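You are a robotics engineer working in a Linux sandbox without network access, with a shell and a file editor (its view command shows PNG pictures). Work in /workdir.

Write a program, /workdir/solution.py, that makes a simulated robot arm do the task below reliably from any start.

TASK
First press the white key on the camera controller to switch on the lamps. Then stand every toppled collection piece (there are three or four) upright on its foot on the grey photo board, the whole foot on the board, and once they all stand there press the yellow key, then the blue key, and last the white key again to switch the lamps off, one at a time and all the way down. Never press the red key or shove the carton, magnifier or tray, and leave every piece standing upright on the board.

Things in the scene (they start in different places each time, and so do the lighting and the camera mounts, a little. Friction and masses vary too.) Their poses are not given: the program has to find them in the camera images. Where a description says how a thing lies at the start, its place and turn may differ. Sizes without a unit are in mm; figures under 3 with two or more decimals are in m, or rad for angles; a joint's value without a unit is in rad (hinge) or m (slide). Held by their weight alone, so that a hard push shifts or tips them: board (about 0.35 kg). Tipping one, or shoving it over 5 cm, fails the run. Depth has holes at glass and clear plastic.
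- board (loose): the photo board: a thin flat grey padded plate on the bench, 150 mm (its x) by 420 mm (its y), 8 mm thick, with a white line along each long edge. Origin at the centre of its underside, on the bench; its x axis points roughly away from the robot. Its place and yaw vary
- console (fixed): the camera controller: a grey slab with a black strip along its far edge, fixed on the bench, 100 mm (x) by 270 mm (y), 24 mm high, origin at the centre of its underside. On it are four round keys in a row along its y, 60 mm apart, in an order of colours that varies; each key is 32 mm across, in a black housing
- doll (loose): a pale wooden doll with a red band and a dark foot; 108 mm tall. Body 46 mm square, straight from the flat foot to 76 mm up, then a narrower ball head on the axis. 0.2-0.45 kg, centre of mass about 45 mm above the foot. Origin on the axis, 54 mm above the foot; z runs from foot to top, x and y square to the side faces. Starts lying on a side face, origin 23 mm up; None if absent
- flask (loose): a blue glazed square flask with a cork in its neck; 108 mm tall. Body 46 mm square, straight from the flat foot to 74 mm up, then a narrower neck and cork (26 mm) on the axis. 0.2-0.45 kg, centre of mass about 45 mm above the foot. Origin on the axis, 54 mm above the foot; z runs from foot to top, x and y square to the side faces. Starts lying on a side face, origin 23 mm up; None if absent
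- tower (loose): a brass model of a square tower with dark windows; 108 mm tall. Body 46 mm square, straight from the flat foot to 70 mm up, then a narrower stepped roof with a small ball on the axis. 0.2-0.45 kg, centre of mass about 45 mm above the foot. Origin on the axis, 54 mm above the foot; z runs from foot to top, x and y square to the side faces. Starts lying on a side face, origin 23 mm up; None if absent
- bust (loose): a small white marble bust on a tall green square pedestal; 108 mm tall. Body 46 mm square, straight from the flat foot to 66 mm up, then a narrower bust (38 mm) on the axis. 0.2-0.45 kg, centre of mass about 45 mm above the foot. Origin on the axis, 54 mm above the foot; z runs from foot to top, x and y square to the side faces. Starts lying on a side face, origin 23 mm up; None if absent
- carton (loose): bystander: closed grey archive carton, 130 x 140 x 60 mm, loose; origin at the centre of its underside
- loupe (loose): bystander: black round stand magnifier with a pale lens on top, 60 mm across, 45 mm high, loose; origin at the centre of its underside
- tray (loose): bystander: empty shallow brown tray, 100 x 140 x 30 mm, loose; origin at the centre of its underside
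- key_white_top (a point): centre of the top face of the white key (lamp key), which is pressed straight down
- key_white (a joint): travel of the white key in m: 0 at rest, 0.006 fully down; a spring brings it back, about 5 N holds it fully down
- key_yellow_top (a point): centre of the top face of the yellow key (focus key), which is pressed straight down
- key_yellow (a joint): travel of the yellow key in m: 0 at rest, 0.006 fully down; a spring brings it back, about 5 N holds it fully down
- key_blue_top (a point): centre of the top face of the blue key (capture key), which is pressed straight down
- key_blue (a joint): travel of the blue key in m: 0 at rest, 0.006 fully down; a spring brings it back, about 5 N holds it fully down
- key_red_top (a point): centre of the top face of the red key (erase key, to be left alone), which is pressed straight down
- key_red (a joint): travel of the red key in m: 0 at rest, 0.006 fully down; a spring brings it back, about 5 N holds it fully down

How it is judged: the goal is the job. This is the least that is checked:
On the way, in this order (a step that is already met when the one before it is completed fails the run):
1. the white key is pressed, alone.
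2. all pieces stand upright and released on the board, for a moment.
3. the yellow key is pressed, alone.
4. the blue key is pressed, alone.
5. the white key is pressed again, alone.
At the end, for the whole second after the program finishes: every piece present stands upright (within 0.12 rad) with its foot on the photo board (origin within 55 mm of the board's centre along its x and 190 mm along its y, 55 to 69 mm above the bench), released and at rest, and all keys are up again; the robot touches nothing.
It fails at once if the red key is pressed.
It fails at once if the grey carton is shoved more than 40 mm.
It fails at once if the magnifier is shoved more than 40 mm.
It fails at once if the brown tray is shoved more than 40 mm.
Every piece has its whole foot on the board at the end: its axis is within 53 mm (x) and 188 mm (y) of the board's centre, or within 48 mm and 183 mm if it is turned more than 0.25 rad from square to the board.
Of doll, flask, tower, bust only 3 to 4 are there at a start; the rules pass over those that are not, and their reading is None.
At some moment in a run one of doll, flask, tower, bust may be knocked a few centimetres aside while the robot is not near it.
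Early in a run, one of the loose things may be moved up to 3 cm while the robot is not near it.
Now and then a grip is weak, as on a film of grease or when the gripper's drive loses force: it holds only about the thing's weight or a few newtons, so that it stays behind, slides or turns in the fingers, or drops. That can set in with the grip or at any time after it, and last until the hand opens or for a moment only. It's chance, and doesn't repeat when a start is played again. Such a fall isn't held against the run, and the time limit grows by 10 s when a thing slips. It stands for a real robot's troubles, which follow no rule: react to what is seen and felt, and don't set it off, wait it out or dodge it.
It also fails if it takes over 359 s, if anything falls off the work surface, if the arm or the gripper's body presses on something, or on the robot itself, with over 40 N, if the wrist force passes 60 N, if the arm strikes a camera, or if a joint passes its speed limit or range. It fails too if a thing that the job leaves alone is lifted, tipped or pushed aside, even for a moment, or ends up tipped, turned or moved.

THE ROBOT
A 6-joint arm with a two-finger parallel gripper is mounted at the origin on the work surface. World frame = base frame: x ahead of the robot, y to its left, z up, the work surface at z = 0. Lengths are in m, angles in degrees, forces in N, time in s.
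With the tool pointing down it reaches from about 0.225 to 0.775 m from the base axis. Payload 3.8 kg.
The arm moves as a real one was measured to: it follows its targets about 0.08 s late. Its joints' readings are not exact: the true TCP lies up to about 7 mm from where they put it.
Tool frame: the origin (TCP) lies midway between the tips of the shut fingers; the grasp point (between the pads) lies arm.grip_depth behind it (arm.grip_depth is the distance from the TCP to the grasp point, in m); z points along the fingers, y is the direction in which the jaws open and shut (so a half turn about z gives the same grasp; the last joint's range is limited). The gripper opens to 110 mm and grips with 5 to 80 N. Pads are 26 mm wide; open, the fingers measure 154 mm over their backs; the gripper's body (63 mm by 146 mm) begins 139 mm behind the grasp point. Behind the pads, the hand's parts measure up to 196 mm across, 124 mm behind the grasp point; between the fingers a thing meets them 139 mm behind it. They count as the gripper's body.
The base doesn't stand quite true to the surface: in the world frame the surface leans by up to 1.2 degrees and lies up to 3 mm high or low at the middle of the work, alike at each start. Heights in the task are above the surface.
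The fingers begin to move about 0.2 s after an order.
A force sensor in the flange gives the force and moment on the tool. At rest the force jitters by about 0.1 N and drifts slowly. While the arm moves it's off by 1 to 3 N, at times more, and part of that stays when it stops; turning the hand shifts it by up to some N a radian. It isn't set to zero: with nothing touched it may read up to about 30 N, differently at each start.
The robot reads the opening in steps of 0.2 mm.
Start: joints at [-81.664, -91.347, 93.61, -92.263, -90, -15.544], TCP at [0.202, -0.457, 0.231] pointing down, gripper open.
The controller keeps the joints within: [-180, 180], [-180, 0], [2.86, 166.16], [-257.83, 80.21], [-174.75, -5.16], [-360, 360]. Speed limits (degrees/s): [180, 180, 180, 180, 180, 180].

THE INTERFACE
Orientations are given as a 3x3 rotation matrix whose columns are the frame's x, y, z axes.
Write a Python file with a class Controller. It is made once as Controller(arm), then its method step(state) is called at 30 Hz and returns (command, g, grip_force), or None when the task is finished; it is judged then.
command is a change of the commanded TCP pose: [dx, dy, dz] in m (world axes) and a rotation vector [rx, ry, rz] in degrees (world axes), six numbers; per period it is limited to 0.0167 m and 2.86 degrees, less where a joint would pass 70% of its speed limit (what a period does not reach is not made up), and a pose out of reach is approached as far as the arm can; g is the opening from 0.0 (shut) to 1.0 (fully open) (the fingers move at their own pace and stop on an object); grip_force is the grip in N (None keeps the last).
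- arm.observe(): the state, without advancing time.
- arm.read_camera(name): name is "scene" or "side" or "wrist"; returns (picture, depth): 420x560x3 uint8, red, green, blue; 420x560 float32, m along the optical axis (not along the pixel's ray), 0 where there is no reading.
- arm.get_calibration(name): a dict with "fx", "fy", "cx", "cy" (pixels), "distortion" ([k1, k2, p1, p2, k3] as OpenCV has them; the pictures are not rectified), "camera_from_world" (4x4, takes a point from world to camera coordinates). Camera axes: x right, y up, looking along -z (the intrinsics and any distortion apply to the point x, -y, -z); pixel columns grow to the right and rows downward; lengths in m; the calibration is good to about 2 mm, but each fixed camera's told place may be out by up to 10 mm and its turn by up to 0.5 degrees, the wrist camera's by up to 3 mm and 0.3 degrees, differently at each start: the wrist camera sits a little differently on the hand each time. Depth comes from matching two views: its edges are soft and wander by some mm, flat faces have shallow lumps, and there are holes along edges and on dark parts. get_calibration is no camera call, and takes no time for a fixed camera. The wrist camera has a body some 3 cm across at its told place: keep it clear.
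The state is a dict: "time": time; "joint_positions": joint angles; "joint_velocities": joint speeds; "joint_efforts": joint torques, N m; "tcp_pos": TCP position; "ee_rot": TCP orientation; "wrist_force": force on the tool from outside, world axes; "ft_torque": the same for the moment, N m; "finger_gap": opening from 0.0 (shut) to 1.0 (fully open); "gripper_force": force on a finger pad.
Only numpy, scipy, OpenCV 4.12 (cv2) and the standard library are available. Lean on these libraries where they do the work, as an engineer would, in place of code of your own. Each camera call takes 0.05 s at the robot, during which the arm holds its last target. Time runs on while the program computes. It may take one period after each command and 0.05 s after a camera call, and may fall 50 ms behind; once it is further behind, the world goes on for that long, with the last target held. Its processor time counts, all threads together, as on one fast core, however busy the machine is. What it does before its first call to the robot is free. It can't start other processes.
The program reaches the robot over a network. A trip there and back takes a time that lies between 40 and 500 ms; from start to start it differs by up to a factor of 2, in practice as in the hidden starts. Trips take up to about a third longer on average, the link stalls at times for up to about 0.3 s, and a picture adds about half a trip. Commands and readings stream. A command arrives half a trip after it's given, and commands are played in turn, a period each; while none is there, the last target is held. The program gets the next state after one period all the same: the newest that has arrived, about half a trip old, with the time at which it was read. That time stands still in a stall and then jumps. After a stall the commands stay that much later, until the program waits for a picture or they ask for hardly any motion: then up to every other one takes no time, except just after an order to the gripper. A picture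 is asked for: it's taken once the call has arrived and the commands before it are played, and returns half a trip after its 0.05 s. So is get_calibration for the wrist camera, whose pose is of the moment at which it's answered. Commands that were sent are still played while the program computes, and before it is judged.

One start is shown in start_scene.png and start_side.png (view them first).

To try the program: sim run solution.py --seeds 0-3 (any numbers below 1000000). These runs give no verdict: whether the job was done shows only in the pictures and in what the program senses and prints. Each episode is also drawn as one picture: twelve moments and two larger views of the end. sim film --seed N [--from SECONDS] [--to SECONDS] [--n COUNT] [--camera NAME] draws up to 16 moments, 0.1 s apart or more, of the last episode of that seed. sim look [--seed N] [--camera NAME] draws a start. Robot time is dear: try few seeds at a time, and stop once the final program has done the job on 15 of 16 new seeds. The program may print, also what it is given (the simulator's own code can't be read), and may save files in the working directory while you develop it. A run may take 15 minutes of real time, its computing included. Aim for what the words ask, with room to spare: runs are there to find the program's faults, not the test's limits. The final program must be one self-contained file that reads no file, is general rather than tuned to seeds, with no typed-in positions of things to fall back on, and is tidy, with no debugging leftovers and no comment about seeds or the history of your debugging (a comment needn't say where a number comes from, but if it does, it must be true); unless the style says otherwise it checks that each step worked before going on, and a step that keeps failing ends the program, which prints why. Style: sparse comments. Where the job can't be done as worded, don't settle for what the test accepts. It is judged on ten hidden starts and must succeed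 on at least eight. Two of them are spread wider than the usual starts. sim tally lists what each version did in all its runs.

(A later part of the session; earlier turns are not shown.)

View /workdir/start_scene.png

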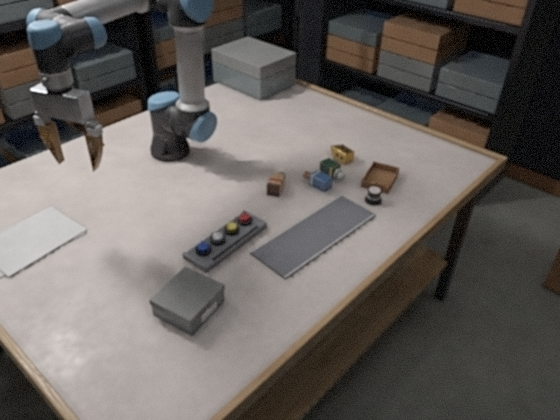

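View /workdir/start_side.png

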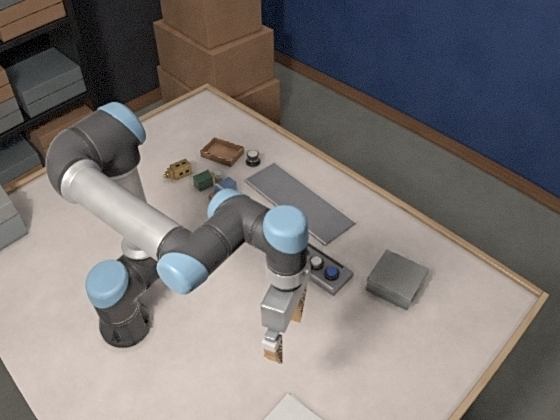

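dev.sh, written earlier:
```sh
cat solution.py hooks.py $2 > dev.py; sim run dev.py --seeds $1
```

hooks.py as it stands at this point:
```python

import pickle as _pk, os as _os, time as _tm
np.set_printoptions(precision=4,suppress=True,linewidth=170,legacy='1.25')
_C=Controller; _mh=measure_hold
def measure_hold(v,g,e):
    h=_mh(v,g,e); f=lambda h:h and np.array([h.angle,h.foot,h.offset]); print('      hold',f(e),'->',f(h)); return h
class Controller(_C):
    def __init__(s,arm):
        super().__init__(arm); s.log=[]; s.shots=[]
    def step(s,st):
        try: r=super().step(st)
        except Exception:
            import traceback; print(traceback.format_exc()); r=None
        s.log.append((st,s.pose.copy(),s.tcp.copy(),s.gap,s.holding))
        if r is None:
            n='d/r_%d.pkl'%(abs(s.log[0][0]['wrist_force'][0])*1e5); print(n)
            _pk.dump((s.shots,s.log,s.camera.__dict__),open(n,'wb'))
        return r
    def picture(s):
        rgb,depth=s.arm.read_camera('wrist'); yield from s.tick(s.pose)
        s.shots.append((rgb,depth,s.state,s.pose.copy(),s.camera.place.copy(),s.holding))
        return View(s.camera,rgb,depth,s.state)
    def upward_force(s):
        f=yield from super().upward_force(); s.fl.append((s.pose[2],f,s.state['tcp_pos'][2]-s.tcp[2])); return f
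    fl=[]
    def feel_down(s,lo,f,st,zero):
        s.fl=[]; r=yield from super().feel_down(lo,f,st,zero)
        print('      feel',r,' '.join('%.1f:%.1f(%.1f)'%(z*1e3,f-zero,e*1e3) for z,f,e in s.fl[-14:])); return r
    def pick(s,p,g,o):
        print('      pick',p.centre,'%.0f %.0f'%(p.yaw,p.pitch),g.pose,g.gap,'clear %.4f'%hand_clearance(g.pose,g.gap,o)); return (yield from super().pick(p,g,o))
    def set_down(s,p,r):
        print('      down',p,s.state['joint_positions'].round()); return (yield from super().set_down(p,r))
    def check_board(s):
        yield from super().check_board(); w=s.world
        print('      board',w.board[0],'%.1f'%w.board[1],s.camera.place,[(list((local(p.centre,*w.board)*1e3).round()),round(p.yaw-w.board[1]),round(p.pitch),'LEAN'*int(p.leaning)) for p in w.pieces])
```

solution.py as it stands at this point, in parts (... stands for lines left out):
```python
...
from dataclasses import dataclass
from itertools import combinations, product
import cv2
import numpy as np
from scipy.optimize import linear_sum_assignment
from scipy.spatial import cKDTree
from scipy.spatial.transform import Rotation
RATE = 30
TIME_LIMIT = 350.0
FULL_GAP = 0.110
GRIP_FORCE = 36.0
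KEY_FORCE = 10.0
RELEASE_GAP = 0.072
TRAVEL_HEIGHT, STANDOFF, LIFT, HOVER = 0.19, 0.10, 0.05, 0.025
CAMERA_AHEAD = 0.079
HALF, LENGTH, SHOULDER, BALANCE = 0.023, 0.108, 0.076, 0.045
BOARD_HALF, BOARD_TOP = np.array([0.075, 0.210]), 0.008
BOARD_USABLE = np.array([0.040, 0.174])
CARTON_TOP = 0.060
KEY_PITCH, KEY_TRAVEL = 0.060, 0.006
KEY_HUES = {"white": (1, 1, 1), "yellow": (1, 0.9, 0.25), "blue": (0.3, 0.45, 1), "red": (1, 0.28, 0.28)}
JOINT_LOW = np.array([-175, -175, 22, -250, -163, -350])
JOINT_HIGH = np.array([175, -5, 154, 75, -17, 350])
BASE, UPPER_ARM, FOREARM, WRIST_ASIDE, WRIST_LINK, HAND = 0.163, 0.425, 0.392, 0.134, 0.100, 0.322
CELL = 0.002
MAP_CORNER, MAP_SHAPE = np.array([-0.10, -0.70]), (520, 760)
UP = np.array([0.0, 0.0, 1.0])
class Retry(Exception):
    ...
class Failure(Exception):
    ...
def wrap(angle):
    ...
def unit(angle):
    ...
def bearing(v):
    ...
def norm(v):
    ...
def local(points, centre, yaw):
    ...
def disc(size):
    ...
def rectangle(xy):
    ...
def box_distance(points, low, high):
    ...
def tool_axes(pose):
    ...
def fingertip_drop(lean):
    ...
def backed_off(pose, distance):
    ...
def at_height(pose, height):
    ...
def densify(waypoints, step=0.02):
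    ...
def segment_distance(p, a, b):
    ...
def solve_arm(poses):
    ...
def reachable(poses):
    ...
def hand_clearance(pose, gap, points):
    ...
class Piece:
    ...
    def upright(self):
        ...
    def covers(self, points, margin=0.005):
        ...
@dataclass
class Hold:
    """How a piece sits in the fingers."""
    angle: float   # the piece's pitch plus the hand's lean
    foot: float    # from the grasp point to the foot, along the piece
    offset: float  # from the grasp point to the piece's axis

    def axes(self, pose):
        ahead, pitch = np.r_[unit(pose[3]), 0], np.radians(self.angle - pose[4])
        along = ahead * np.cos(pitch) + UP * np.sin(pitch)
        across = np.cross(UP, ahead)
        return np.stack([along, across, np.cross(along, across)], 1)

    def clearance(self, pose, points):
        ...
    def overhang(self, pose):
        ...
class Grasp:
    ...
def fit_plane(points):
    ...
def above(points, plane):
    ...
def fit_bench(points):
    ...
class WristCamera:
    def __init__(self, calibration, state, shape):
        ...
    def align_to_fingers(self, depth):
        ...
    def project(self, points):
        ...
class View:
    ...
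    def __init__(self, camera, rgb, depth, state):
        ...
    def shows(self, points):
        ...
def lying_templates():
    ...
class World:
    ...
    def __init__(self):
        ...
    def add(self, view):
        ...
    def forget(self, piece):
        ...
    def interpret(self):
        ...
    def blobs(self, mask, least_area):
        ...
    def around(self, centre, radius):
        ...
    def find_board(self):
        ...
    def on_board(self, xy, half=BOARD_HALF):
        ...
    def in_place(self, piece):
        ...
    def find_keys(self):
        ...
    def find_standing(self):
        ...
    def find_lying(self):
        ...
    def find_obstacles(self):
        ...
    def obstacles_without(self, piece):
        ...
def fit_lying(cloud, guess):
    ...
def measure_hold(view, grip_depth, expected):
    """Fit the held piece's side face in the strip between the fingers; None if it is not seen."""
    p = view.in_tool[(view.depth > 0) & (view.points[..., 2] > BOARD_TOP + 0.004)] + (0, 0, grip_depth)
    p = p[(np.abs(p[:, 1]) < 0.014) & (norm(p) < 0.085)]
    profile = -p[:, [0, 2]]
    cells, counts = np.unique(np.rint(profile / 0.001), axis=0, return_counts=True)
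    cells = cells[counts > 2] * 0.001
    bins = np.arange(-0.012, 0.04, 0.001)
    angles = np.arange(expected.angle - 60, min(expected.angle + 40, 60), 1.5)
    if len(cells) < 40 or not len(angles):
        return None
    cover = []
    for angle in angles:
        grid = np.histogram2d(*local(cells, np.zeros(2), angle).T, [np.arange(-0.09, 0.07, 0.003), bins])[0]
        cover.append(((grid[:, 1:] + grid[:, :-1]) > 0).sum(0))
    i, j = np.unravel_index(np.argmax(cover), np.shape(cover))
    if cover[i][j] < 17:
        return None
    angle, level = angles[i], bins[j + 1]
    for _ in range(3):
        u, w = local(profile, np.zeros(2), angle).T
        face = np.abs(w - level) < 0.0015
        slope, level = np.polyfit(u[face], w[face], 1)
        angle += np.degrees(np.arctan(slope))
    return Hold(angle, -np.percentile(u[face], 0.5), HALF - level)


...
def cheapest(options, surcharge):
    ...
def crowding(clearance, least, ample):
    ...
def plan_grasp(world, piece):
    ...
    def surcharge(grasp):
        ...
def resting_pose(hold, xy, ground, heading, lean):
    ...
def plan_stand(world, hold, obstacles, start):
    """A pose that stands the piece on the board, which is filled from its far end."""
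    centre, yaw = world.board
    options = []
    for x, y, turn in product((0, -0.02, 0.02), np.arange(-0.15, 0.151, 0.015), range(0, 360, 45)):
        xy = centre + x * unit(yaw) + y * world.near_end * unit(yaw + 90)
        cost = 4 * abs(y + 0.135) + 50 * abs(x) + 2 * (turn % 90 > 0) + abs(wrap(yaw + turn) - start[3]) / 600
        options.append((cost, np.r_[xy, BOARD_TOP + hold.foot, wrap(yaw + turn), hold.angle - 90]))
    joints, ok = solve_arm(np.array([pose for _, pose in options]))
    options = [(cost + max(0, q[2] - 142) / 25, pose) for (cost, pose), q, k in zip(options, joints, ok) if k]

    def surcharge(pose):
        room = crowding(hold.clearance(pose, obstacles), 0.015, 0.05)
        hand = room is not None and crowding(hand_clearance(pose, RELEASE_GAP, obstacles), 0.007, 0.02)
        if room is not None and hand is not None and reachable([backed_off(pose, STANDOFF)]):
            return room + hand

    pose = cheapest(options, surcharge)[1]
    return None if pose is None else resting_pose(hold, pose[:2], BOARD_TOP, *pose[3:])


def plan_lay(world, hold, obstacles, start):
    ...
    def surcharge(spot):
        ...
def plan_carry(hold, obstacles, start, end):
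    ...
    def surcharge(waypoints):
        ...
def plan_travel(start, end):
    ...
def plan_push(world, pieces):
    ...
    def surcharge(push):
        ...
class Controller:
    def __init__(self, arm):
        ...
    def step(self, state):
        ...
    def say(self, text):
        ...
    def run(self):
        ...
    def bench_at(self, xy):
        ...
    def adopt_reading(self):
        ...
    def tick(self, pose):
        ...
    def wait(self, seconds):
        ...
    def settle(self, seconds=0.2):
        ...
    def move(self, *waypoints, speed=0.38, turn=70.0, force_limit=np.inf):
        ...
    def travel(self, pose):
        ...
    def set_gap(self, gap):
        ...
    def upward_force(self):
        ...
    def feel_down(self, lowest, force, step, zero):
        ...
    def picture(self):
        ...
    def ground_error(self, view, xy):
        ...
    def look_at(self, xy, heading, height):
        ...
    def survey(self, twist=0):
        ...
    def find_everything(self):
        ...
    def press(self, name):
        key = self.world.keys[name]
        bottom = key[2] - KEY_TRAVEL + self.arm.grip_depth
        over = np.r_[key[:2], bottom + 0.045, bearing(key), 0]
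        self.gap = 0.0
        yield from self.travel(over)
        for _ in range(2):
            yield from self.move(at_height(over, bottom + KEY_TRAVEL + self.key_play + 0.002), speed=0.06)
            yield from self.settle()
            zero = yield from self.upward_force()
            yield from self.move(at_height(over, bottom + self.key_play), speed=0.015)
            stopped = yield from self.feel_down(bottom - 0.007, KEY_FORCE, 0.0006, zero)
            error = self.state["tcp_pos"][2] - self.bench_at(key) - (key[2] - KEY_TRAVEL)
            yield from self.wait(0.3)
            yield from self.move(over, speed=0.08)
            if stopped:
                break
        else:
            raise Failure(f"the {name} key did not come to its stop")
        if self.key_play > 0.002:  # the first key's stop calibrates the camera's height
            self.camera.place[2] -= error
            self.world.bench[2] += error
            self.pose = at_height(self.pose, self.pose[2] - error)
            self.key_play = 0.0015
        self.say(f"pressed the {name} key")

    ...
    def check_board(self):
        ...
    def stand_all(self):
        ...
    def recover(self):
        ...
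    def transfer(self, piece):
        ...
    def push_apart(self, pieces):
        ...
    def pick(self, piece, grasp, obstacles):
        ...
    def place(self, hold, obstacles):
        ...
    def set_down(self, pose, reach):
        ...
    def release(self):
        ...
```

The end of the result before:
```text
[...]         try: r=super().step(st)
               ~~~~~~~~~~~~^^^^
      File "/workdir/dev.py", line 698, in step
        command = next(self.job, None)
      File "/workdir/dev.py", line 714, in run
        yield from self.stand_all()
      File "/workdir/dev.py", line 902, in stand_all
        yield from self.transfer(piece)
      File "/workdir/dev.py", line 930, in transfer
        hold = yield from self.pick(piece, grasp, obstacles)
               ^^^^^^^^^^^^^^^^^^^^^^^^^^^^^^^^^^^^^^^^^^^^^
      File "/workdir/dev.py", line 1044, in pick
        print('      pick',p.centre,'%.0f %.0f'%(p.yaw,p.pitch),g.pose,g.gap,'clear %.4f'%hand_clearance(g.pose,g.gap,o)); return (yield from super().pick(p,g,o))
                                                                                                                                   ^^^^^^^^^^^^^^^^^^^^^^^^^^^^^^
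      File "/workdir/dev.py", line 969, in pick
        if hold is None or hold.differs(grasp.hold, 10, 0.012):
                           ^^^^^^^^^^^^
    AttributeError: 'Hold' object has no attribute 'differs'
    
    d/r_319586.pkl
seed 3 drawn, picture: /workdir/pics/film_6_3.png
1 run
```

```bash
cd /workdir; python3 - <<'E'
s=open('solution.py').read()
s=s.replace("""    def axes(self, pose):
""","""    def differs(self, other, angle, distance):
        slide = np.hypot(self.foot - other.foot, self.offset - other.offset)
        return abs(self.angle - other.angle) > angle or slide > distance

    def axes(self, pose):
""")
open('solution.py','w').write(s)
E
cat > th.py <<'E'
import pickle,sys,numpy as np,cv2,solution as S
o=[]
for f in sys.argv[1:]:
  shots,log,cd=pickle.load(open(f,'rb'));cam=S.WristCamera.__new__(S.WristCamera);cam.__dict__=cd
  for rgb,d,st,pose,place,holding in shots:
    if not holding: continue
    cam.place=place;v=S.View(cam,rgb,d,st);h=S.measure_hold(v,.0189,S.Hold(38,.045,.007));print(st['time'],pose[4],h)
    p=v.in_tool[v.depth>0]+(0,0,.0189);p=p[(abs(p[:,1])<.014)&(S.norm(p)<.1)]
    im=np.zeros((420,420,3),np.uint8);px=lambda q:np.int32(210+np.array(q)*(2000,-2000))
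    a=px(-p[:,[0,2]]);im[a[:,1],a[:,0]]=255
    for hh,col in((S.Hold(38,.045,.007),(0,160,0)),(h,(0,0,255))):
        if hh: cv2.polylines(im,[px([(u-hh.foot)*S.unit(hh.angle)+(w-hh.offset)*S.unit(hh.angle+90) for u,w in[(0,.023),(.07,.023),(.108,0),(.07,-.023),(0,-.023)]])],True,col)
    o.append(np.hstack([rgb[:,130:470,::-1],im]))
o=o[:10]
while len(o)%2:o.append(o[0]*0)
cv2.imwrite('m.png',np.vstack([np.hstack(o[i:i+2]) for i in range(0,len(o),2)]))
E
python3 th.py d/r_319586.pkl
```

View /workdir/m.png

```text
41.5167 38.17356059159803 Hold(angle=np.float64(27.934805323317725), foot=np.float64(0.02192447574032442), offset=np.float64(0.009238048332096538))
```

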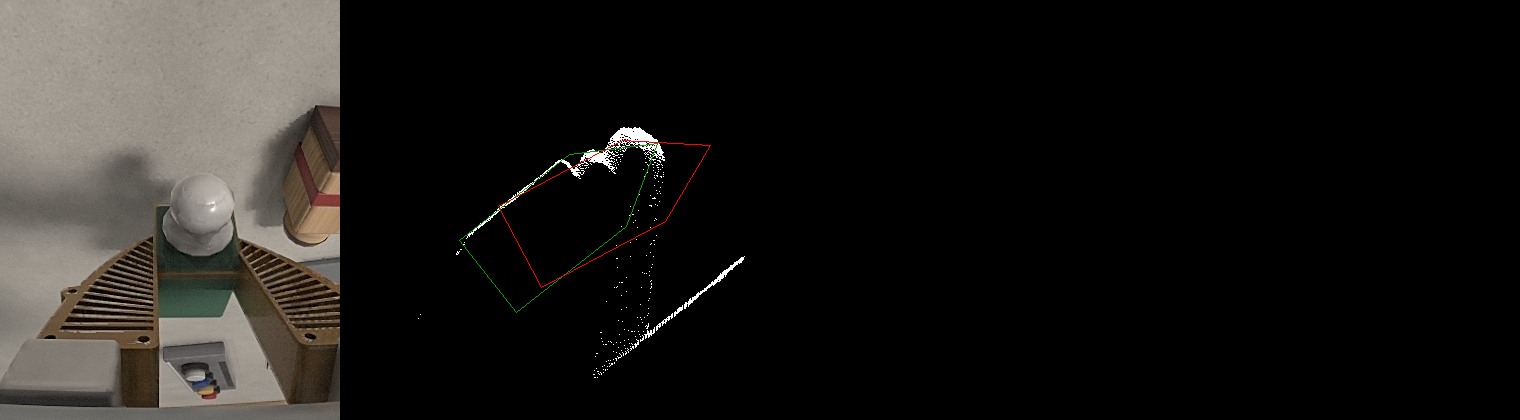

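```bash
cd /workdir; cat > ed.py <<'E'
class Ed:
    def __enter__(s): s.s=open('solution.py').read(); return s
    def __call__(s,a,b):
        assert s.s.count(a)==1,(s.s.count(a),a); s.s=s.s.replace(a,b)
    def __exit__(s,t,*a):
        if t is None: open('solution.py','w').write(s.s)
E
python3 - <<'E'
from ed import Ed
with Ed() as rep:
    rep("""        cover.append(((grid[:, 1:] + grid[:, :-1]) > 0).sum(0))
""","""        beyond = np.cumsum(grid[:, ::-1], axis=1)[:, ::-1] > 0
        cover.append(((grid[:, :-4] + grid[:, 1:-3]) > 0).sum(0) - beyond[:, 4:].sum(0))
""")
    rep("np.arange(-0.012, 0.04, 0.001)","np.arange(-0.012, 0.045, 0.001)")
    rep("if cover[i][j] < 17","if cover[i][j] < 14")
    rep("cells[counts > 2]","cells[counts > 3]")
    rep("""        face = np.abs(w - level) < 0.0015
""","""        face = np.abs(w - level) < 0.0012
        face &= u < np.percentile(u[face], 0.5) + 0.062
""")
    rep("KEY_FORCE, 0.0006","KEY_FORCE, 0.0008")
E
python3 th.py d/r_319586.pkl; sh dev.sh 3
```

```text
41.5167 38.17356059159803 Hold(angle=np.float64(38.889812464192055), foot=np.float64(0.039585168605532586), offset=np.float64(0.007099109475771494))
seed 3: stopped at 159.70 s: the program stopped with an error, or used up its computing time (159.7 s, 9.16 s of it while the program computed)
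  peaks (forces smoothed over 0.04 s; joint_speed as a share of its limit): {'wrist_N': 17.92, 'joint_speed': 0.53}
  printed:
    Traceback (most recent call last):
      File "/workdir/dev.py", line 1037, in step
        _pk.dump((s.shots,s.log,s.camera.__dict__),open(n,'wb'))
        ~~~~~~~~^^^^^^^^^^^^^^^^^^^^^^^^^^^^^^^^^^^^^^^^^^^^^^^^
    OSError: [Errno 27] File too large
     16.8 s  found the keys, the board and 3 pieces
          feel True 65.1:0.1(0.0) 64.3:-0.1(0.0) 63.5:1.6(0.1) 62.7:1.8(0.1) 61.9:2.2(0.1) 61.1:2.7(0.1) 60.3:3.2(0.2) 59.5:3.6(0.2) 58.7:4.0(0.2) 57.9:4.4(0.2) 57.1:9.2(0.4) 56.3:16.8(0.7)
     28.3 s  pressed the white key
          board [ 0.5594 -0.1946] 1.6 [-0.0786  0.0239 -0.2201] [([-112.0, 617.0], -104, 0, ''), ([-56.0, 357.0], -104, 0, ''), ([-152.0, 367.0], 76, 0, '')]
          pick [0.4326 0.4165 0.0232] -101 -0 [   0.4326    0.4164    0.0302 -101.       38.1757] 0.076 clear 0.0400
          hold [38.     0.045  0.007] -> [36.1992  0.0423  0.0072]
          hold [36.1992  0.0423  0.0072] -> [36.3721  0.0429  0.007 ]
          down [  0.5558  -0.3298   0.055    1.5622 -53.8008] [ -66.  -69.  131. -179.  -42.  -55.]
          feel True 55.0:6.7(0.4)
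     49.6 s  stood a piece on the board
          board [ 0.5595 -0.1948] 1.6 [-0.0786  0.0239 -0.2201] [([1.0, -133.0], 89, 90, ''), ([-55.0, 358.0], -105, 0, '')]
          pick [0.4969 0.1606 0.0231] -102 0 [   0.4969    0.1607    0.0301 -102.       37.5291] 0.076 clear 0.0400
          hold [38.     0.045  0.007] -> [36.0795  0.0421  0.0071]
          hold [36.0795  0.0421  0.0071] -> [36.4276  0.0457  0.0106]
          down [  0.5527  -0.2249   0.0576   0.9629 -53.9205] [ -59.  -74.  142. -192.  -45.  -46.]
          feel True 57.6:-0.1(-0.3) 56.8:-0.1(-0.3) 56.0:0.1(-0.3) 55.2:-0.1(-0.3) 54.4:2.1(-0.0) 53.6:7.2(0.4)
     71.7 s  stood a piece on the board
          board [ 0.5593 -0.1947] 1.3 [-0.0786  0.0239 -0.2201] [([3.0, -133.0], 92, 90, ''), ([4.0, -29.0], 90, 90, ''), ([-175.0, 435.0], 84, -1, ''), ([164.0, -338.0], -43, 6, '')]
          pick [0.3727 0.2397 0.023 ] 90 -1 [ 0.3727  0.2398  0.03   90.     38.5116] 0.076 clear 0.0400
          hold [38.     0.045  0.007] -> [38.9081  0.0396  0.0069]
          hold [38.9081  0.0396  0.0069] -> [39.3756  0.0416  0.0068]
          down [  0.5561  -0.0517   0.0534  91.273  -51.0919] [ -40.  -61.   91.  -80.  -55. -145.]
          feel True 53.4:13.5(0.6)
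     90.4 s  stood a piece on the board
          board [ 0.5592 -0.1943] 1.8 [-0.0786  0.0239 -0.2201] [([1.0, 148.0], -1, 90, ''), ([1.0, -134.0], 92, 90, ''), ([4.0, -29.0], 91, 90, ''), ([161.0, -340.0], -44, 6, '')]
     95.3 s  the piece is no longer as it was seen; trying again
          board [ 0.5594 -0.1949] 1.4 [-0.0786  0.0239 -0.2201] [([-1.0, 149.0], 1, 90, ''), ([2.0, -134.0], 3, 90, ''), ([4.0, -29.0], 178, 90, ''), ([85.0, -366.0], -94, 4, ''), ([163.0, -338.0], -43, 6, '')]
    101.1 s  the piece is no longer as it was seen; trying again
          board [ 0.5595 -0.1946] 1.6 [-0.0786  0.0239 -0.2201] [([-0.0, 149.0], 91, 90, ''), ([4.0, -30.0], 2, 90, ''), ([1.0, -134.0], 1, 90, ''), ([81.0, -368.0], -86, 3, ''), ([162.0, -339.0], -44, 6, '')]
    106.8 s  the piece is no longer as it was seen; trying again
          board [ 0.5594 -0.1945] 1.5 [-0.0786  0.0239 -0.2201] [([0.0, 148.0], 1, 90, ''), ([1.0, -134.0], 1, 90, ''), ([4.0, -29.0], 0, 90, '')]
    110.3 s  all 3 pieces stand on the board
          feel True 60.4:4.3(0.3) 59.6:4.4(0.3) 58.8:6.0(0.4) 58.0:9.4(0.6) 57.2:12.9(0.8)
    118.6 s  pressed the yellow key
          feel True 60.5:4.1(0.2) 59.7:4.5(0.3) 58.9:5.7(0.3) 58.1:9.0(0.5) 57.3:12.7(0.7)
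    126.2 s  pressed the blue key
          feel True 60.6:4.3(0.2) 59.8:4.6(0.2) 59.0:5.4(0.3) 58.2:9.0(0.4) 57.4:12.7(0.6)
    133.8 s  pressed the white key
          board [ 0.5595 -0.1943] 1.6 [-0.0786  0.0239 -0.2201] [([-0.0, 148.0], 1, 90, ''), ([2.0, -134.0], 87, 90, ''), ([4.0, -30.0], 0, 90, ''), ([162.0, -340.0], -44, 6, '')]
    137.8 s  the piece is no longer as it was seen; trying again
          board [ 0.5594 -0.1945] 1.6 [-0.0786  0.0239 -0.2201] [([0.0, 149.0], 90, 90, ''), ([2.0, -134.0], 0, 90, ''), ([4.0, -29.0], 1, 90, ''), ([162.0, -339.0], -44, 5, '')]
    143.5 s  the piece is no longer as it was seen; trying again
          board [ 0.5594 -0.1946] 1.6 [-0.0786  0.0239 -0.2201] [([-0.0, 149.0], 0, 90, ''), ([2.0, -135.0], -1, 90, ''), ([4.0, -29.0], -1, 90, ''), ([162.0, -338.0], -44, 5, '')]
    149.3 s  the piece is no longer as it was seen; trying again
          board [ 0.559  -0.1945] 1.7 [-0.0786  0.0239 -0.2201] [([1.0, 149.0], -1, 90, ''), ([1.0, -134.0], 1, 90, ''), ([4.0, -29.0], 178, 90, ''), ([79.0, -368.0], -86, 4, ''), ([162.0, -340.0], -44, 6, '')]
    155.5 s  the piece is no longer as it was seen; trying again
          board [ 0.5593 -0.1945] 1.7 [-0.0786  0.0239 -0.2201] [([1.0, 149.0], 3, 90, ''), ([1.0, -134.0], -1, 90, ''), ([4.0, -29.0], 3, 90, '')]
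    159.6 s  all 3 pieces stand on the board
    159.6 s  done
    d/r_319586.pkl
seed 3 drawn, picture: /workdir/pics/film_7_3.png
1 run
```

View /workdir/pics/film_7_3.png

```bash
cd /workdir; ls -la d
```

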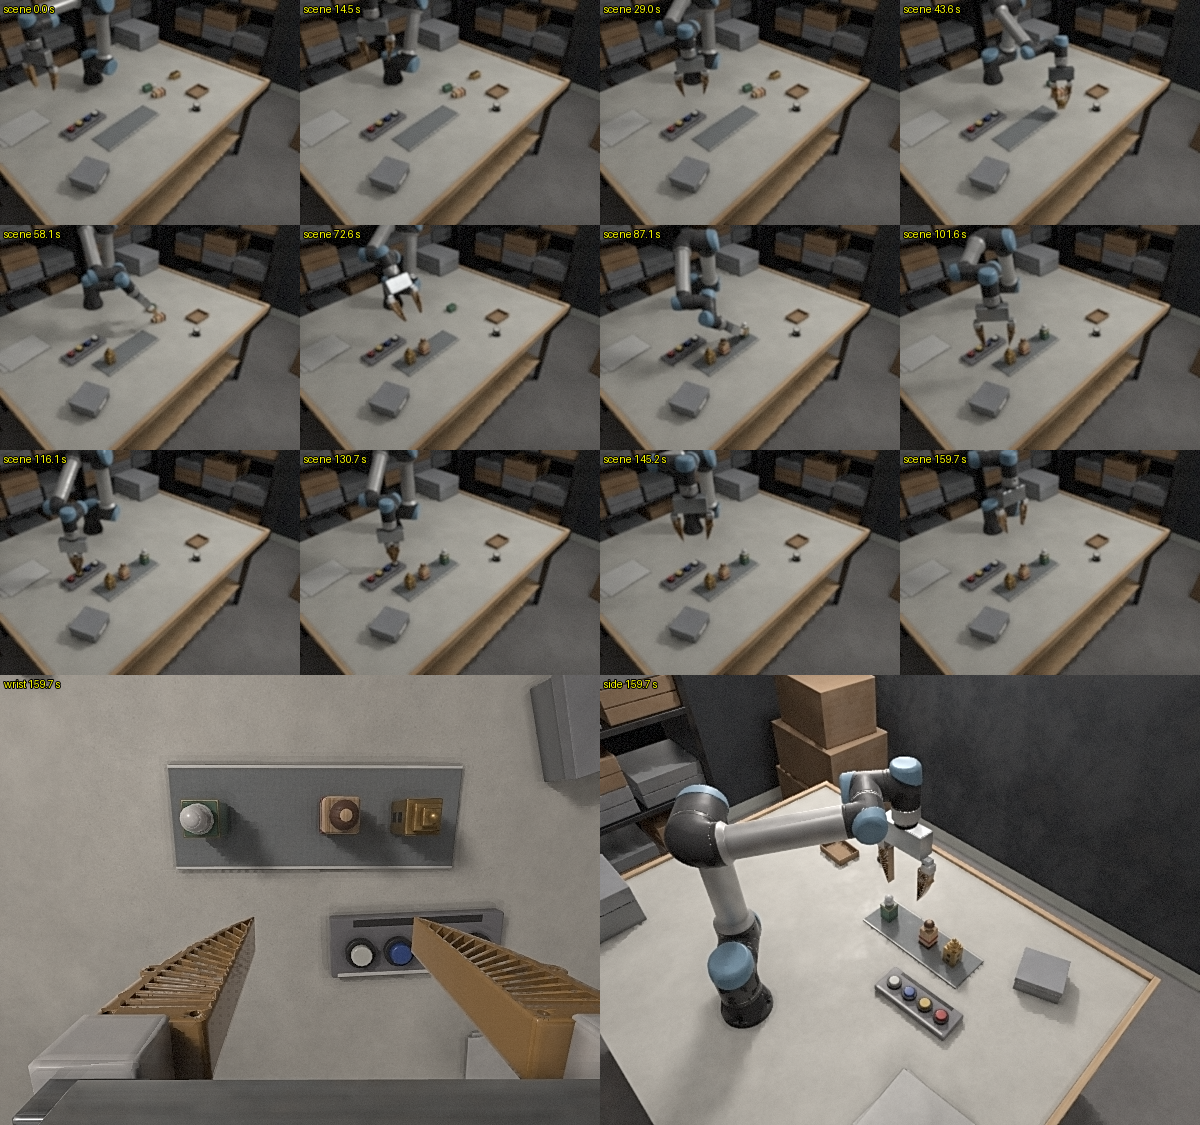

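```text
total 96480
drwxr-xr-x 2 agent agent     4096 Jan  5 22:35 .
drwxr-xr-x 4 agent agent     4096 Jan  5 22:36 ..
-rw-r--r-- 1 agent agent 19942488 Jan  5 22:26 probe.pkl
-rw-r--r-- 1 agent agent 67108864 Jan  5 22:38 r_319586.pkl
-rw-r--r-- 1 agent agent 11733927 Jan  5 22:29 sv_365064.pkl
```

```bash
cd /workdir; rm d/r_*; python3 - <<'E'
from ed import Ed
with Ed() as rep:
    rep("    return Hold(angle, -np.percentile(u[face], 0.5), HALF - level)","    return Hold(angle, 0.003 - np.percentile(u[face], 0.5), HALF - level)  # the soft edge hides the last 3 mm")
    rep("cost = 4 * abs(y + 0.135)","cost = 7 * abs(y + 0.135)")
h=open('hooks.py').read()
h=h.replace("s.shots.append((rgb,depth,","s.shots.append((cv2.imencode('.jpg',rgb)[1],cv2.imencode('.png',np.uint16(np.clip(depth,0,6)*1e4+.5))[1],")
open('hooks.py','w').write(h)
t=open('th.py').read()
t=t.replace("    if not holding: continue\n","    if not holding: continue\n    rgb=cv2.imdecode(rgb,1);d=np.float32(cv2.imdecode(d,-1)/1e4)\n")
open('th.py','w').write(t)
E
cat > rp.py <<'E'
import pickle,sys,numpy as np,cv2,solution as S,viz
np.set_printoptions(precision=3,suppress=True,linewidth=170,legacy='1.25')
def views(f):
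    shots,log,cd=pickle.load(open(f,'rb'));cam=S.WristCamera.__new__(S.WristCamera);cam.__dict__=cd
    for rgb,d,st,pose,place,holding in shots:
        cam.place=place
        yield S.View(cam,cv2.imdecode(rgb,1),np.float32(cv2.imdecode(d,-1)/1e4),st),st['time'],pose,holding
if __name__=='__main__':
    w=S.World();o=[];show=list(map(int,sys.argv[2:]))
    for i,(v,t,pose,holding) in enumerate(views(sys.argv[1])):
        if holding and pose[4]>-5:
            for p in w.pieces:
                if S.norm(p.centre[:2]-pose[:2])<.03:w.forget(p)
        if holding or pose[4]!=0 or pose[2]<.18: continue
        w.add(v)
        if i<6: continue
        w.interpret()
        if i<8:w.find_keys()
        print(i,t,[(*(p.centre*1e3).round().astype(int),round(p.yaw),round(p.pitch))+('LEAN',)*int(p.leaning) for p in w.pieces])
        if i in show:o.append(viz.draw(w,S)[250:])
    if o:cv2.imwrite('m.png',np.vstack(o))
E
sh dev.sh 1-2
```

```text
seed 1: ran (156.38 s, 8.66 s of it while the program computed)
  peaks (forces smoothed over 0.04 s; joint_speed as a share of its limit): {'wrist_N': 16.89, 'joint_speed': 0.52}
  printed:
     16.0 s  found the keys, the board and 4 pieces
          feel True 65.1:0.2(0.0) 64.3:0.3(0.0) 63.5:1.6(0.1) 62.7:2.1(0.1) 61.9:2.5(0.1) 61.1:2.9(0.1) 60.3:3.2(0.2) 59.5:3.5(0.2) 58.7:3.8(0.2) 57.9:4.4(0.2) 57.1:4.9(0.3) 56.3:11.2(0.5)
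     27.2 s  pressed the white key
          board [ 0.6266 -0.1862] 7.7 [-0.0798  0.0218 -0.22  ] [([-158.0, 311.0], -32, 1, ''), ([-173.0, 228.0], -7, 1, ''), ([-17.0, 647.0], 101, 1, ''), ([37.0, 318.0], 134, 0, '')]
          pick [0.5215 0.4518 0.023 ] 115 1 [  0.5215   0.4517   0.0299 115.      37.0524] 0.076 clear 0.0400
          hold [38.     0.045  0.007] -> [37.9445  0.0471  0.007 ]
          hold [37.9445  0.0471  0.007 ] -> [37.8475  0.0483  0.0068]
          down [  0.6378  -0.3209   0.0602   7.7119 -52.0555] [ -57.  -64.  118. -172.  -44.  -53.]
          feel True 60.2:0.3(-0.5) 59.4:0.3(-0.5) 58.6:0.2(-0.5) 57.8:0.4(-0.5) 57.0:0.4(-0.5) 56.2:0.3(-0.5) 55.4:0.8(-0.5) 54.6:4.7(0.1)
     50.4 s  stood a piece on the board
          board [ 0.6257 -0.187 ] 7.6 [-0.0798  0.0218 -0.22  ] [([1.0, -132.0], -3, 90, ''), ([-156.0, 310.0], -34, 0, ''), ([-172.0, 229.0], -5, 1, ''), ([10.0, 380.0], 132, 0, '')]
          pick [0.586  0.193  0.0231] 139 -0 [  0.586    0.1931   0.03   139.      38.4366] 0.076 clear 0.0400
          hold [38.     0.045  0.007] -> [38.6927  0.0434  0.0071]
          hold [38.6927  0.0434  0.0071] -> [38.6389  0.047   0.007 ]
          down [  0.6234  -0.217    0.0588   7.4571 -51.3073] [ -51.  -70.  129. -183.  -48.  -46.]
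          feel True 58.8:0.0(-0.3) 58.0:-0.0(-0.3) 57.2:0.1(-0.3) 56.4:-0.0(-0.3) 55.6:-0.1(-0.4) 54.8:-0.1(-0.3) 54.0:3.9(0.2)
     72.9 s  stood a piece on the board
          board [ 0.626  -0.1862] 7.6 [-0.0798  0.0218 -0.22  ] [([1.0, -29.0], 2, 90, ''), ([2.0, -132.0], -1, 90, ''), ([-160.0, 311.0], -34, 0, ''), ([-170.0, 228.0], -6, 1, '')]
          pick [0.429  0.1042 0.0229] -23 -0 [  0.4291   0.1042   0.0369 -23.      10.2298] 0.063 clear 0.0105
          hold [10.     0.045  0.014] -> [10.0932  0.0455  0.0139]
          hold [10.0932  0.0455  0.0139] -> [10.1713  0.0451  0.0139]
          down [  0.4594   0.1339   0.0396 -23.      10.0932] [  -2.  -82.  109. -108.  -86.   20.]
          feel True 39.6:-0.1(-0.2) 38.8:-0.1(-0.2) 38.0:-0.1(-0.2) 37.2:-0.2(-0.2) 36.4:7.4(0.2)
     90.8 s  laid a piece down for a better grasp
          board [ 0.6254 -0.1865] 7.6 [-0.0798  0.0218 -0.22  ] [([1.0, -29.0], 91, 90, ''), ([1.0, -132.0], -2, 90, ''), ([-124.0, 337.0], -32, 0, ''), ([-168.0, 227.0], -9, 1, '')]
          pick [0.4601 0.135  0.023 ] -23 -0 [  0.4601   0.135    0.0299 -23.      38.1385] 0.076 clear 0.0267
          hold [38.     0.045  0.007] -> [37.562   0.0455  0.0069]
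          hold [37.562   0.0455  0.0069] -> [37.6231  0.0445  0.0068]
          down [  0.6085  -0.1125   0.0562   7.6281 -52.438 ] [ -43.  -73.  139. -195.  -52.  -36.]
          feel True 56.2:2.3(-0.3) 55.4:7.0(0.4)
    109.5 s  stood a piece on the board
          board [ 0.626  -0.1862] 7.6 [-0.0798  0.0218 -0.22  ] [([-1.0, 76.0], 91, 90, ''), ([-0.0, -29.0], -2, 90, ''), ([2.0, -133.0], 94, 90, ''), ([-169.0, 228.0], -7, 1, '')]
          pick [0.4273 0.0198 0.0229] 4 -0 [ 0.4273  0.0198  0.0299  4.     38.1829] 0.076 clear 0.0400
          hold [38.     0.045  0.007] -> [37.9167  0.0432  0.0069]
          hold [37.9167  0.0432  0.0069] -> [37.9988  0.0459  0.0069]
          down [  0.6078  -0.0439   0.0572  97.386  -52.0833] [ -36.  -53.   76.  -72.  -55. -147.]
          feel True 57.2:-3.5(-0.3) 56.4:-3.4(-0.3) 55.6:0.1(-0.1) 54.8:7.2(0.4)
    128.9 s  stood a piece on the board
          board [ 0.6256 -0.1863] 7.6 [-0.0798  0.0218 -0.22  ] [([-1.0, 148.0], 90, 90, ''), ([0.0, 76.0], 0, 90, ''), ([1.0, -29.0], 0, 90, ''), ([2.0, -132.0], -2, 90, '')]
    131.7 s  all 4 pieces stand on the board
          feel True 60.3:4.0(0.2) 59.5:4.3(0.2) 58.7:8.9(0.5) 57.9:15.7(0.9)
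    139.0 s  pressed the yellow key
          feel True 60.5:4.2(0.3) 59.7:4.4(0.3) 58.9:7.9(0.5) 58.1:13.9(0.9)
    145.8 s  pressed the blue key
          feel True 60.6:4.4(0.2) 59.8:5.0(0.2) 59.0:7.8(0.4) 58.2:14.7(0.7)
    152.8 s  pressed the white key
          board [ 0.6259 -0.1864] 7.8 [-0.0798  0.0218 -0.22  ] [([-1.0, 148.0], 90, 90, ''), ([1.0, 76.0], -3, 90, ''), ([0.0, -29.0], -1, 90, ''), ([2.0, -132.0], 92, 90, '')]
    154.7 s  all 4 pieces stand on the board
    154.7 s  done
    d/r_97058.pkl
seed 2: ran (182.37 s, 6.92 s of it while the program computed)
  peaks (forces smoothed over 0.04 s; joint_speed as a share of its limit): {'wrist_N': 15.12, 'joint_speed': 0.53}
  printed:
     17.1 s  found the keys, the board and 4 pieces
          feel True 64.8:0.3(-0.0) 64.0:0.2(-0.0) 63.2:1.2(0.1) 62.4:2.0(0.2) 61.6:2.6(0.2) 60.8:2.9(0.2) 60.0:3.5(0.2) 59.2:3.7(0.3) 58.4:4.3(0.3) 57.6:4.7(0.3) 56.8:5.1(0.3) 56.0:9.2(0.7) 55.2:14.7(1.1)
     28.9 s  pressed the white key
          board [ 0.6833 -0.0113] -7.3 [-0.0807  0.0241 -0.2197] [([-126.0, 248.0], 61, 2, ''), ([-241.0, 218.0], -89, 0, ''), ([-263.0, 31.0], 112, 0, ''), ([-265.0, 410.0], -22, -1, '')]
          pick [0.4729 0.2373 0.0232] -96 -0 [  0.4729   0.2373   0.0301 -96.      38.0711] 0.076 clear 0.0167
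          hold [38.     0.045  0.007] -> [36.6841  0.0445  0.0074]
          hold [36.6841  0.0445  0.0074] -> [36.4752  0.0469  0.0073]
          down [  0.6586  -0.1434   0.0585  -7.4503 -53.3159] [ -34.  -66.  132. -206.  -69.  -17.]
          feel True 58.5:-0.0(-0.5) 57.7:-0.0(-0.4) 56.9:0.1(-0.4) 56.1:0.1(-0.4) 55.3:0.1(-0.4) 54.5:1.0(-0.3) 53.7:4.9(0.3)
     52.0 s  stood a piece on the board
          board [ 0.6836 -0.0116] -6.8 [-0.0807  0.0241 -0.2197] [([-3.0, -134.0], 179, 90, ''), ([-124.0, 249.0], 60, 1, ''), ([-263.0, 34.0], 111, 0, ''), ([-261.0, 412.0], -24, 0, '')]
          pick [0.4726 0.4345 0.0229] -28 -0 [  0.4726   0.4345   0.0299 -28.5     38.1926] 0.076 clear 0.0400
          hold [38.     0.045  0.007] -> [37.7037  0.0454  0.0072]
          hold [37.7037  0.0454  0.0072] -> [37.3239  0.0446  0.0069]
          down [  0.673   -0.0405   0.0563  -6.7591 -52.2963] [ -20.  -67.  131. -206.  -80.   -8.]
          feel True 56.3:3.6(0.1)
     72.2 s  stood a piece on the board
          board [ 0.6834 -0.0112] -7.4 [-0.0807  0.0241 -0.2197] [([0.0, -134.0], 181, 90, ''), ([-0.0, -31.0], 185, 90, ''), ([-297.0, 59.0], 118, 1, ''), ([-127.0, 247.0], 62, 0, '')]
          pick [0.3939 0.0876 0.0229] 112 -0 [  0.3939   0.0876   0.0299 111.5     38.0296] 0.076 clear 0.0400
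          hold [38.     0.045  0.007] -> [38.4148  0.0441  0.0073]
          hold [38.4148  0.0441  0.0073] -> [38.4027  0.0451  0.0072]
          down [  0.6852   0.0645   0.0568  -7.394  -51.5852] [  -5.  -65.  127. -203.  -92.    2.]
          feel True 56.8:-0.0(-0.5) 56.0:0.1(-0.5) 55.2:-0.0(-0.4) 54.4:2.9(0.0)
     94.0 s  stood a piece on the board
          board [ 0.6834 -0.0117] -7.0 [-0.0807  0.0241 -0.2197] [([-2.0, -133.0], 181, 90, ''), ([-1.0, -31.0], 93, 90, ''), ([-1.0, 74.0], 178, 90, ''), ([-125.0, 248.0], 60, 1, '')]
          pick [0.589  0.2533 0.0229] 54 1 [ 0.5889  0.2532  0.0299 54.     29.9869] 0.076 clear 0.0400
          hold [31.     0.045  0.007] -> [30.8465  0.0463  0.0072]
          hold [30.8465  0.0463  0.0072] -> [31.1212  0.0463  0.0071]
          down [ 0.5584  0.255   0.0323 84.     30.8465] [  25.  -56.   77.  -94. -116.  -55.]
          feel True 32.3:-0.3(-0.3) 31.5:-0.1(-0.3) 30.7:-0.1(-0.3) 29.9:0.2(-0.3) 29.1:4.1(0.1)
    113.5 s  laid a piece down for a better grasp
          board [ 0.6829 -0.0119] -6.9 [-0.0807  0.0241 -0.2197] [([-1.0, -134.0], 182, 90, ''), ([-1.0, -31.0], 181, 90, ''), ([-1.0, 75.0], 86, 90, ''), ([-153.0, 246.0], 92, 1, '')]
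          pick [0.5589 0.2541 0.023 ] 84 1 [ 0.5589  0.254   0.0299 83.5    36.8312] 0.076 clear 0.0400
    125.0 s  the piece slipped out of the fingers; trying again
          board [ 0.6834 -0.0115] -7.1 [-0.0807  0.0241 -0.2197] [([-2.0, -133.0], 181, 90, ''), ([-0.0, -32.0], 93, 90, ''), ([-1.0, 73.0], 178, 90, ''), ([-154.0, 246.0], 88, 0, '')]
          pick [0.5585 0.2544 0.023 ] 83 1 [ 0.5585  0.2543  0.0299 83.     37.17  ] 0.076 clear 0.0400
          hold [38.     0.045  0.007] -> [37.946   0.0483  0.0073]
          hold [37.946   0.0483  0.0073] -> [37.792   0.0487  0.0071]
          down [  0.7019   0.1313   0.0601  82.7468 -52.054 ] [ -22.  -56.   87. -103.  -40. -113.]
          feel True 60.1:-0.1(-0.5) 59.3:-0.1(-0.4) 58.5:0.1(-0.4) 57.7:-0.1(-0.5) 56.9:-0.0(-0.4) 56.1:0.1(-0.4) 55.3:-0.2(-0.4) 54.5:3.1(-0.1)
    151.6 s  stood a piece on the board
          board [ 0.683  -0.0126] -7.3 [-0.0807  0.0241 -0.2197] [([-1.0, -131.0], 179, 90, ''), ([-1.0, -30.0], 182, 90, ''), ([-2.0, 75.0], 179, 90, ''), ([2.0, 148.0], 181, 90, '')]
    154.4 s  all 4 pieces stand on the board
          feel True 60.2:4.0(0.3) 59.4:4.4(0.4) 58.6:4.7(0.4) 57.8:7.6(0.6) 57.0:10.6(0.9)
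    162.9 s  pressed the yellow key
          feel True 60.4:3.8(0.4) 59.6:4.4(0.4) 58.8:4.9(0.4) 58.0:7.2(0.6) 57.2:10.1(0.9)
    170.6 s  pressed the blue key
          feel True 60.3:4.1(0.3) 59.5:4.5(0.4) 58.7:4.8(0.4) 57.9:7.2(0.6) 57.1:10.3(0.8)
    178.4 s  pressed the white key
          board [ 0.6837 -0.0114] -7.4 [-0.0807  0.0241 -0.2197] [([-1.0, -134.0], 92, 90, ''), ([-1.0, -31.0], 183, 90, ''), ([-2.0, 74.0], 176, 90, ''), ([0.0, 146.0], 179, 90, '')]
    180.7 s  all 4 pieces stand on the board
    180.7 s  done
    d/r_26666.pkl
seed 1 drawn, picture: /workdir/pics/film_9_1.png
seed 2 drawn, picture: /workdir/pics/film_9_2.png
2 run
```

View /workdir/pics/film_9_2.png

```bash
cd /workdir; python3 rp.py d/r_26666.pkl 8 15; python3 - <<'E'
import pickle,numpy as np
np.set_printoptions(precision=3,suppress=True,linewidth=170)
sh,log,_=pickle.load(open('d/r_26666.pkl','rb'))
for st,pose,tcp,gap,h in log[::2]:
    if 123.3<st['time']<125.3: print(st['time'],pose[2].round(3),round(st['finger_gap']*110,1),round(st['gripper_force'],1),st['wrist_force'])
t=np.array([l[0]['time'] for l in log]);d=np.diff(t);print(np.percentile(d[d>.1],[10,50,90]),d[d>.1].sum(),(d>.1).sum())
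E
```

View /workdir/m.png

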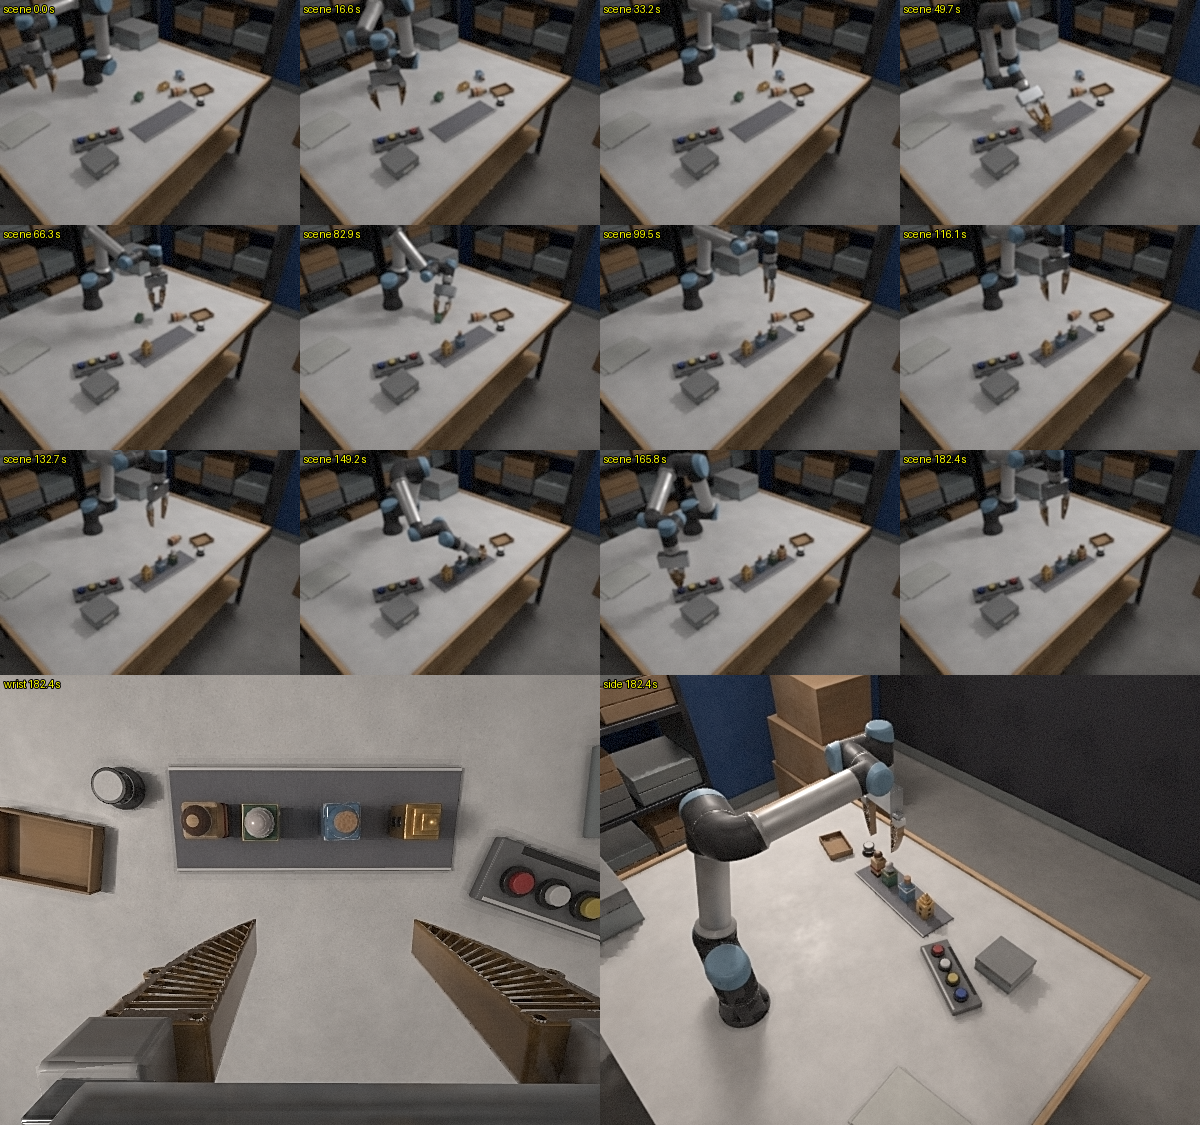

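```text
6 14.4583 [(472, 235, 23, -97, 0), (584, 252, 23, 60, 0), (420, 50, 23, 106, 1), (471, 434, 23, -28, 0)]
7 17.0583 [(472, 235, 23, -97, 0), (584, 252, 23, 60, 0), (421, 50, 23, 108, 1), (471, 434, 23, -28, 0)]
8 31.4 [(589, 250, 23, 54, 2), (472, 235, 23, -97, 0), (426, 52, 23, 105, 0), (472, 429, 23, -29, -1)]
9 34.6917 [(473, 237, 23, -96, 0), (587, 253, 23, 56, 0), (472, 431, 23, -30, 0), (426, 52, 23, 105, 0)]
13 54.4583 [(665, -144, 53, 172, 90), (590, 250, 23, 53, 1), (426, 53, 23, 104, 0), (473, 429, 23, -31, 0)]
14 57.625 [(665, -144, 53, 172, 90), (473, 434, 23, -28, 0), (590, 250, 23, 53, 1), (426, 53, 23, 104, 0)]
18 74.6583 [(666, -144, 53, 174, 90), (679, -42, 53, 177, 90), (396, 86, 23, 110, 1), (589, 250, 23, 54, 0)]
19 77.975 [(665, -144, 53, 173, 90), (679, -42, 53, 177, 90), (394, 88, 23, 112, 0), (586, 250, 23, 53, 0)]
23 96.4417 [(665, -144, 53, 174, 90), (679, -43, 53, 83, 90), (691, 62, 53, 171, 90), (589, 250, 23, 53, 1)]
24 98.7667 [(665, -144, 53, 174, 90), (679, -41, 53, 174, 90), (691, 65, 53, 171, 90), (589, 253, 23, 54, 1)]
28 116.3167 [(665, -143, 53, 175, 90), (678, -42, 53, 174, 90), (691, 62, 53, 169, 90), (560, 250, 23, 85, 1)]
29 119.0833 [(665, -143, 53, 175, 90), (678, -40, 53, 175, 90), (691, 62, 53, 169, 90), (559, 254, 23, 84, 1)]
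31 129.2833 [(665, -143, 53, 175, 90), (679, -40, 53, 172, 90), (690, 65, 53, 168, 90), (558, 253, 23, 83, 1)]
32 131.725 [(665, -143, 53, 174, 90), (679, -43, 53, 86, 90), (692, 61, 53, 171, 90), (561, 251, 23, 81, 0)]
33 134.4417 [(665, -143, 53, 174, 90), (679, -40, 53, 172, 90), (692, 61, 53, 171, 90), (559, 254, 23, 83, 1)]
37 154.4333 [(666, -143, 53, 171, 90), (678, -42, 53, 175, 90), (691, 62, 53, 172, 90), (703, 134, 53, 174, 90)]
38 180.725 [(666, -144, 53, 84, 90), (679, -42, 53, 175, 90), (691, 62, 53, 169, 90), (703, 133, 53, 172, 90)]
123.3583 0.029 76.1 0.0 [ -2.16   -0.137 -11.025]
123.425 0.029 76.1 0.0 [ -2.376   0.211 -10.637]
123.4917 0.029 76.1 0.0 [ -2.737   0.369 -10.683]
123.5583 0.029 76.1 0.0 [ -2.952   0.116 -10.494]
123.625 0.029 76.1 0.0 [ -2.802   0.169 -10.508]
123.7 0.029 76.1 0.0 [ -2.904   0.26  -10.679]
123.7667 0.029 76.1 0.0 [ -2.676   0.121 -10.607]
123.825 0.029 74.4 0.0 [ -2.835   0.195 -10.596]
123.8833 0.029 59.1 0.0 [ -2.758   0.159 -10.744]
123.9667 0.029 44.1 36.0 [ -2.892   0.198 -10.739]
124.025 0.029 44.1 36.0 [ -2.865   0.069 -10.764]
124.275 0.029 44.7 20.4 [ -2.635   0.045 -10.694]
124.3417 0.03 44.7 20.4 [ -2.665   0.304 -10.601]
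124.4083 0.034 44.7 20.4 [ -2.483   0.207 -10.857]
124.475 0.04 44.7 20.4 [ -2.678   0.387 -10.908]
124.55 0.047 44.7 20.4 [ -2.58    0.037 -12.537]
124.6083 0.055 44.7 20.4 [ -2.573   0.345 -13.447]
124.675 0.063 44.7 20.4 [ -2.54   -0.38  -13.956]
124.75 0.07 44.6 20.4 [ -3.275  -0.075 -14.016]
124.8083 0.075 44.2 20.4 [ -3.86   -0.445 -13.466]
124.8667 0.078 43.6 20.4 [ -3.129  -0.874 -12.672]
124.9417 0.079 41.3 20.3 [ -2.944  -0.692 -12.408]
125.0167 0.079 19.8 0.1 [ -3.039  -0.708 -10.666]
125.0667 0.079 6.9 0.0 [ -2.894  -0.258 -10.59 ]
125.1417 0.079 1.5 0.0 [ -2.673  -0.075 -10.187]
125.2083 0.079 0.5 0.0 [ -2.652   0.279 -10.535]
125.2833 0.079 0.5 0.0 [ -2.755  -0.097 -10.998]
[0.2   0.225 0.35 ] 49.216099999999926 185
```

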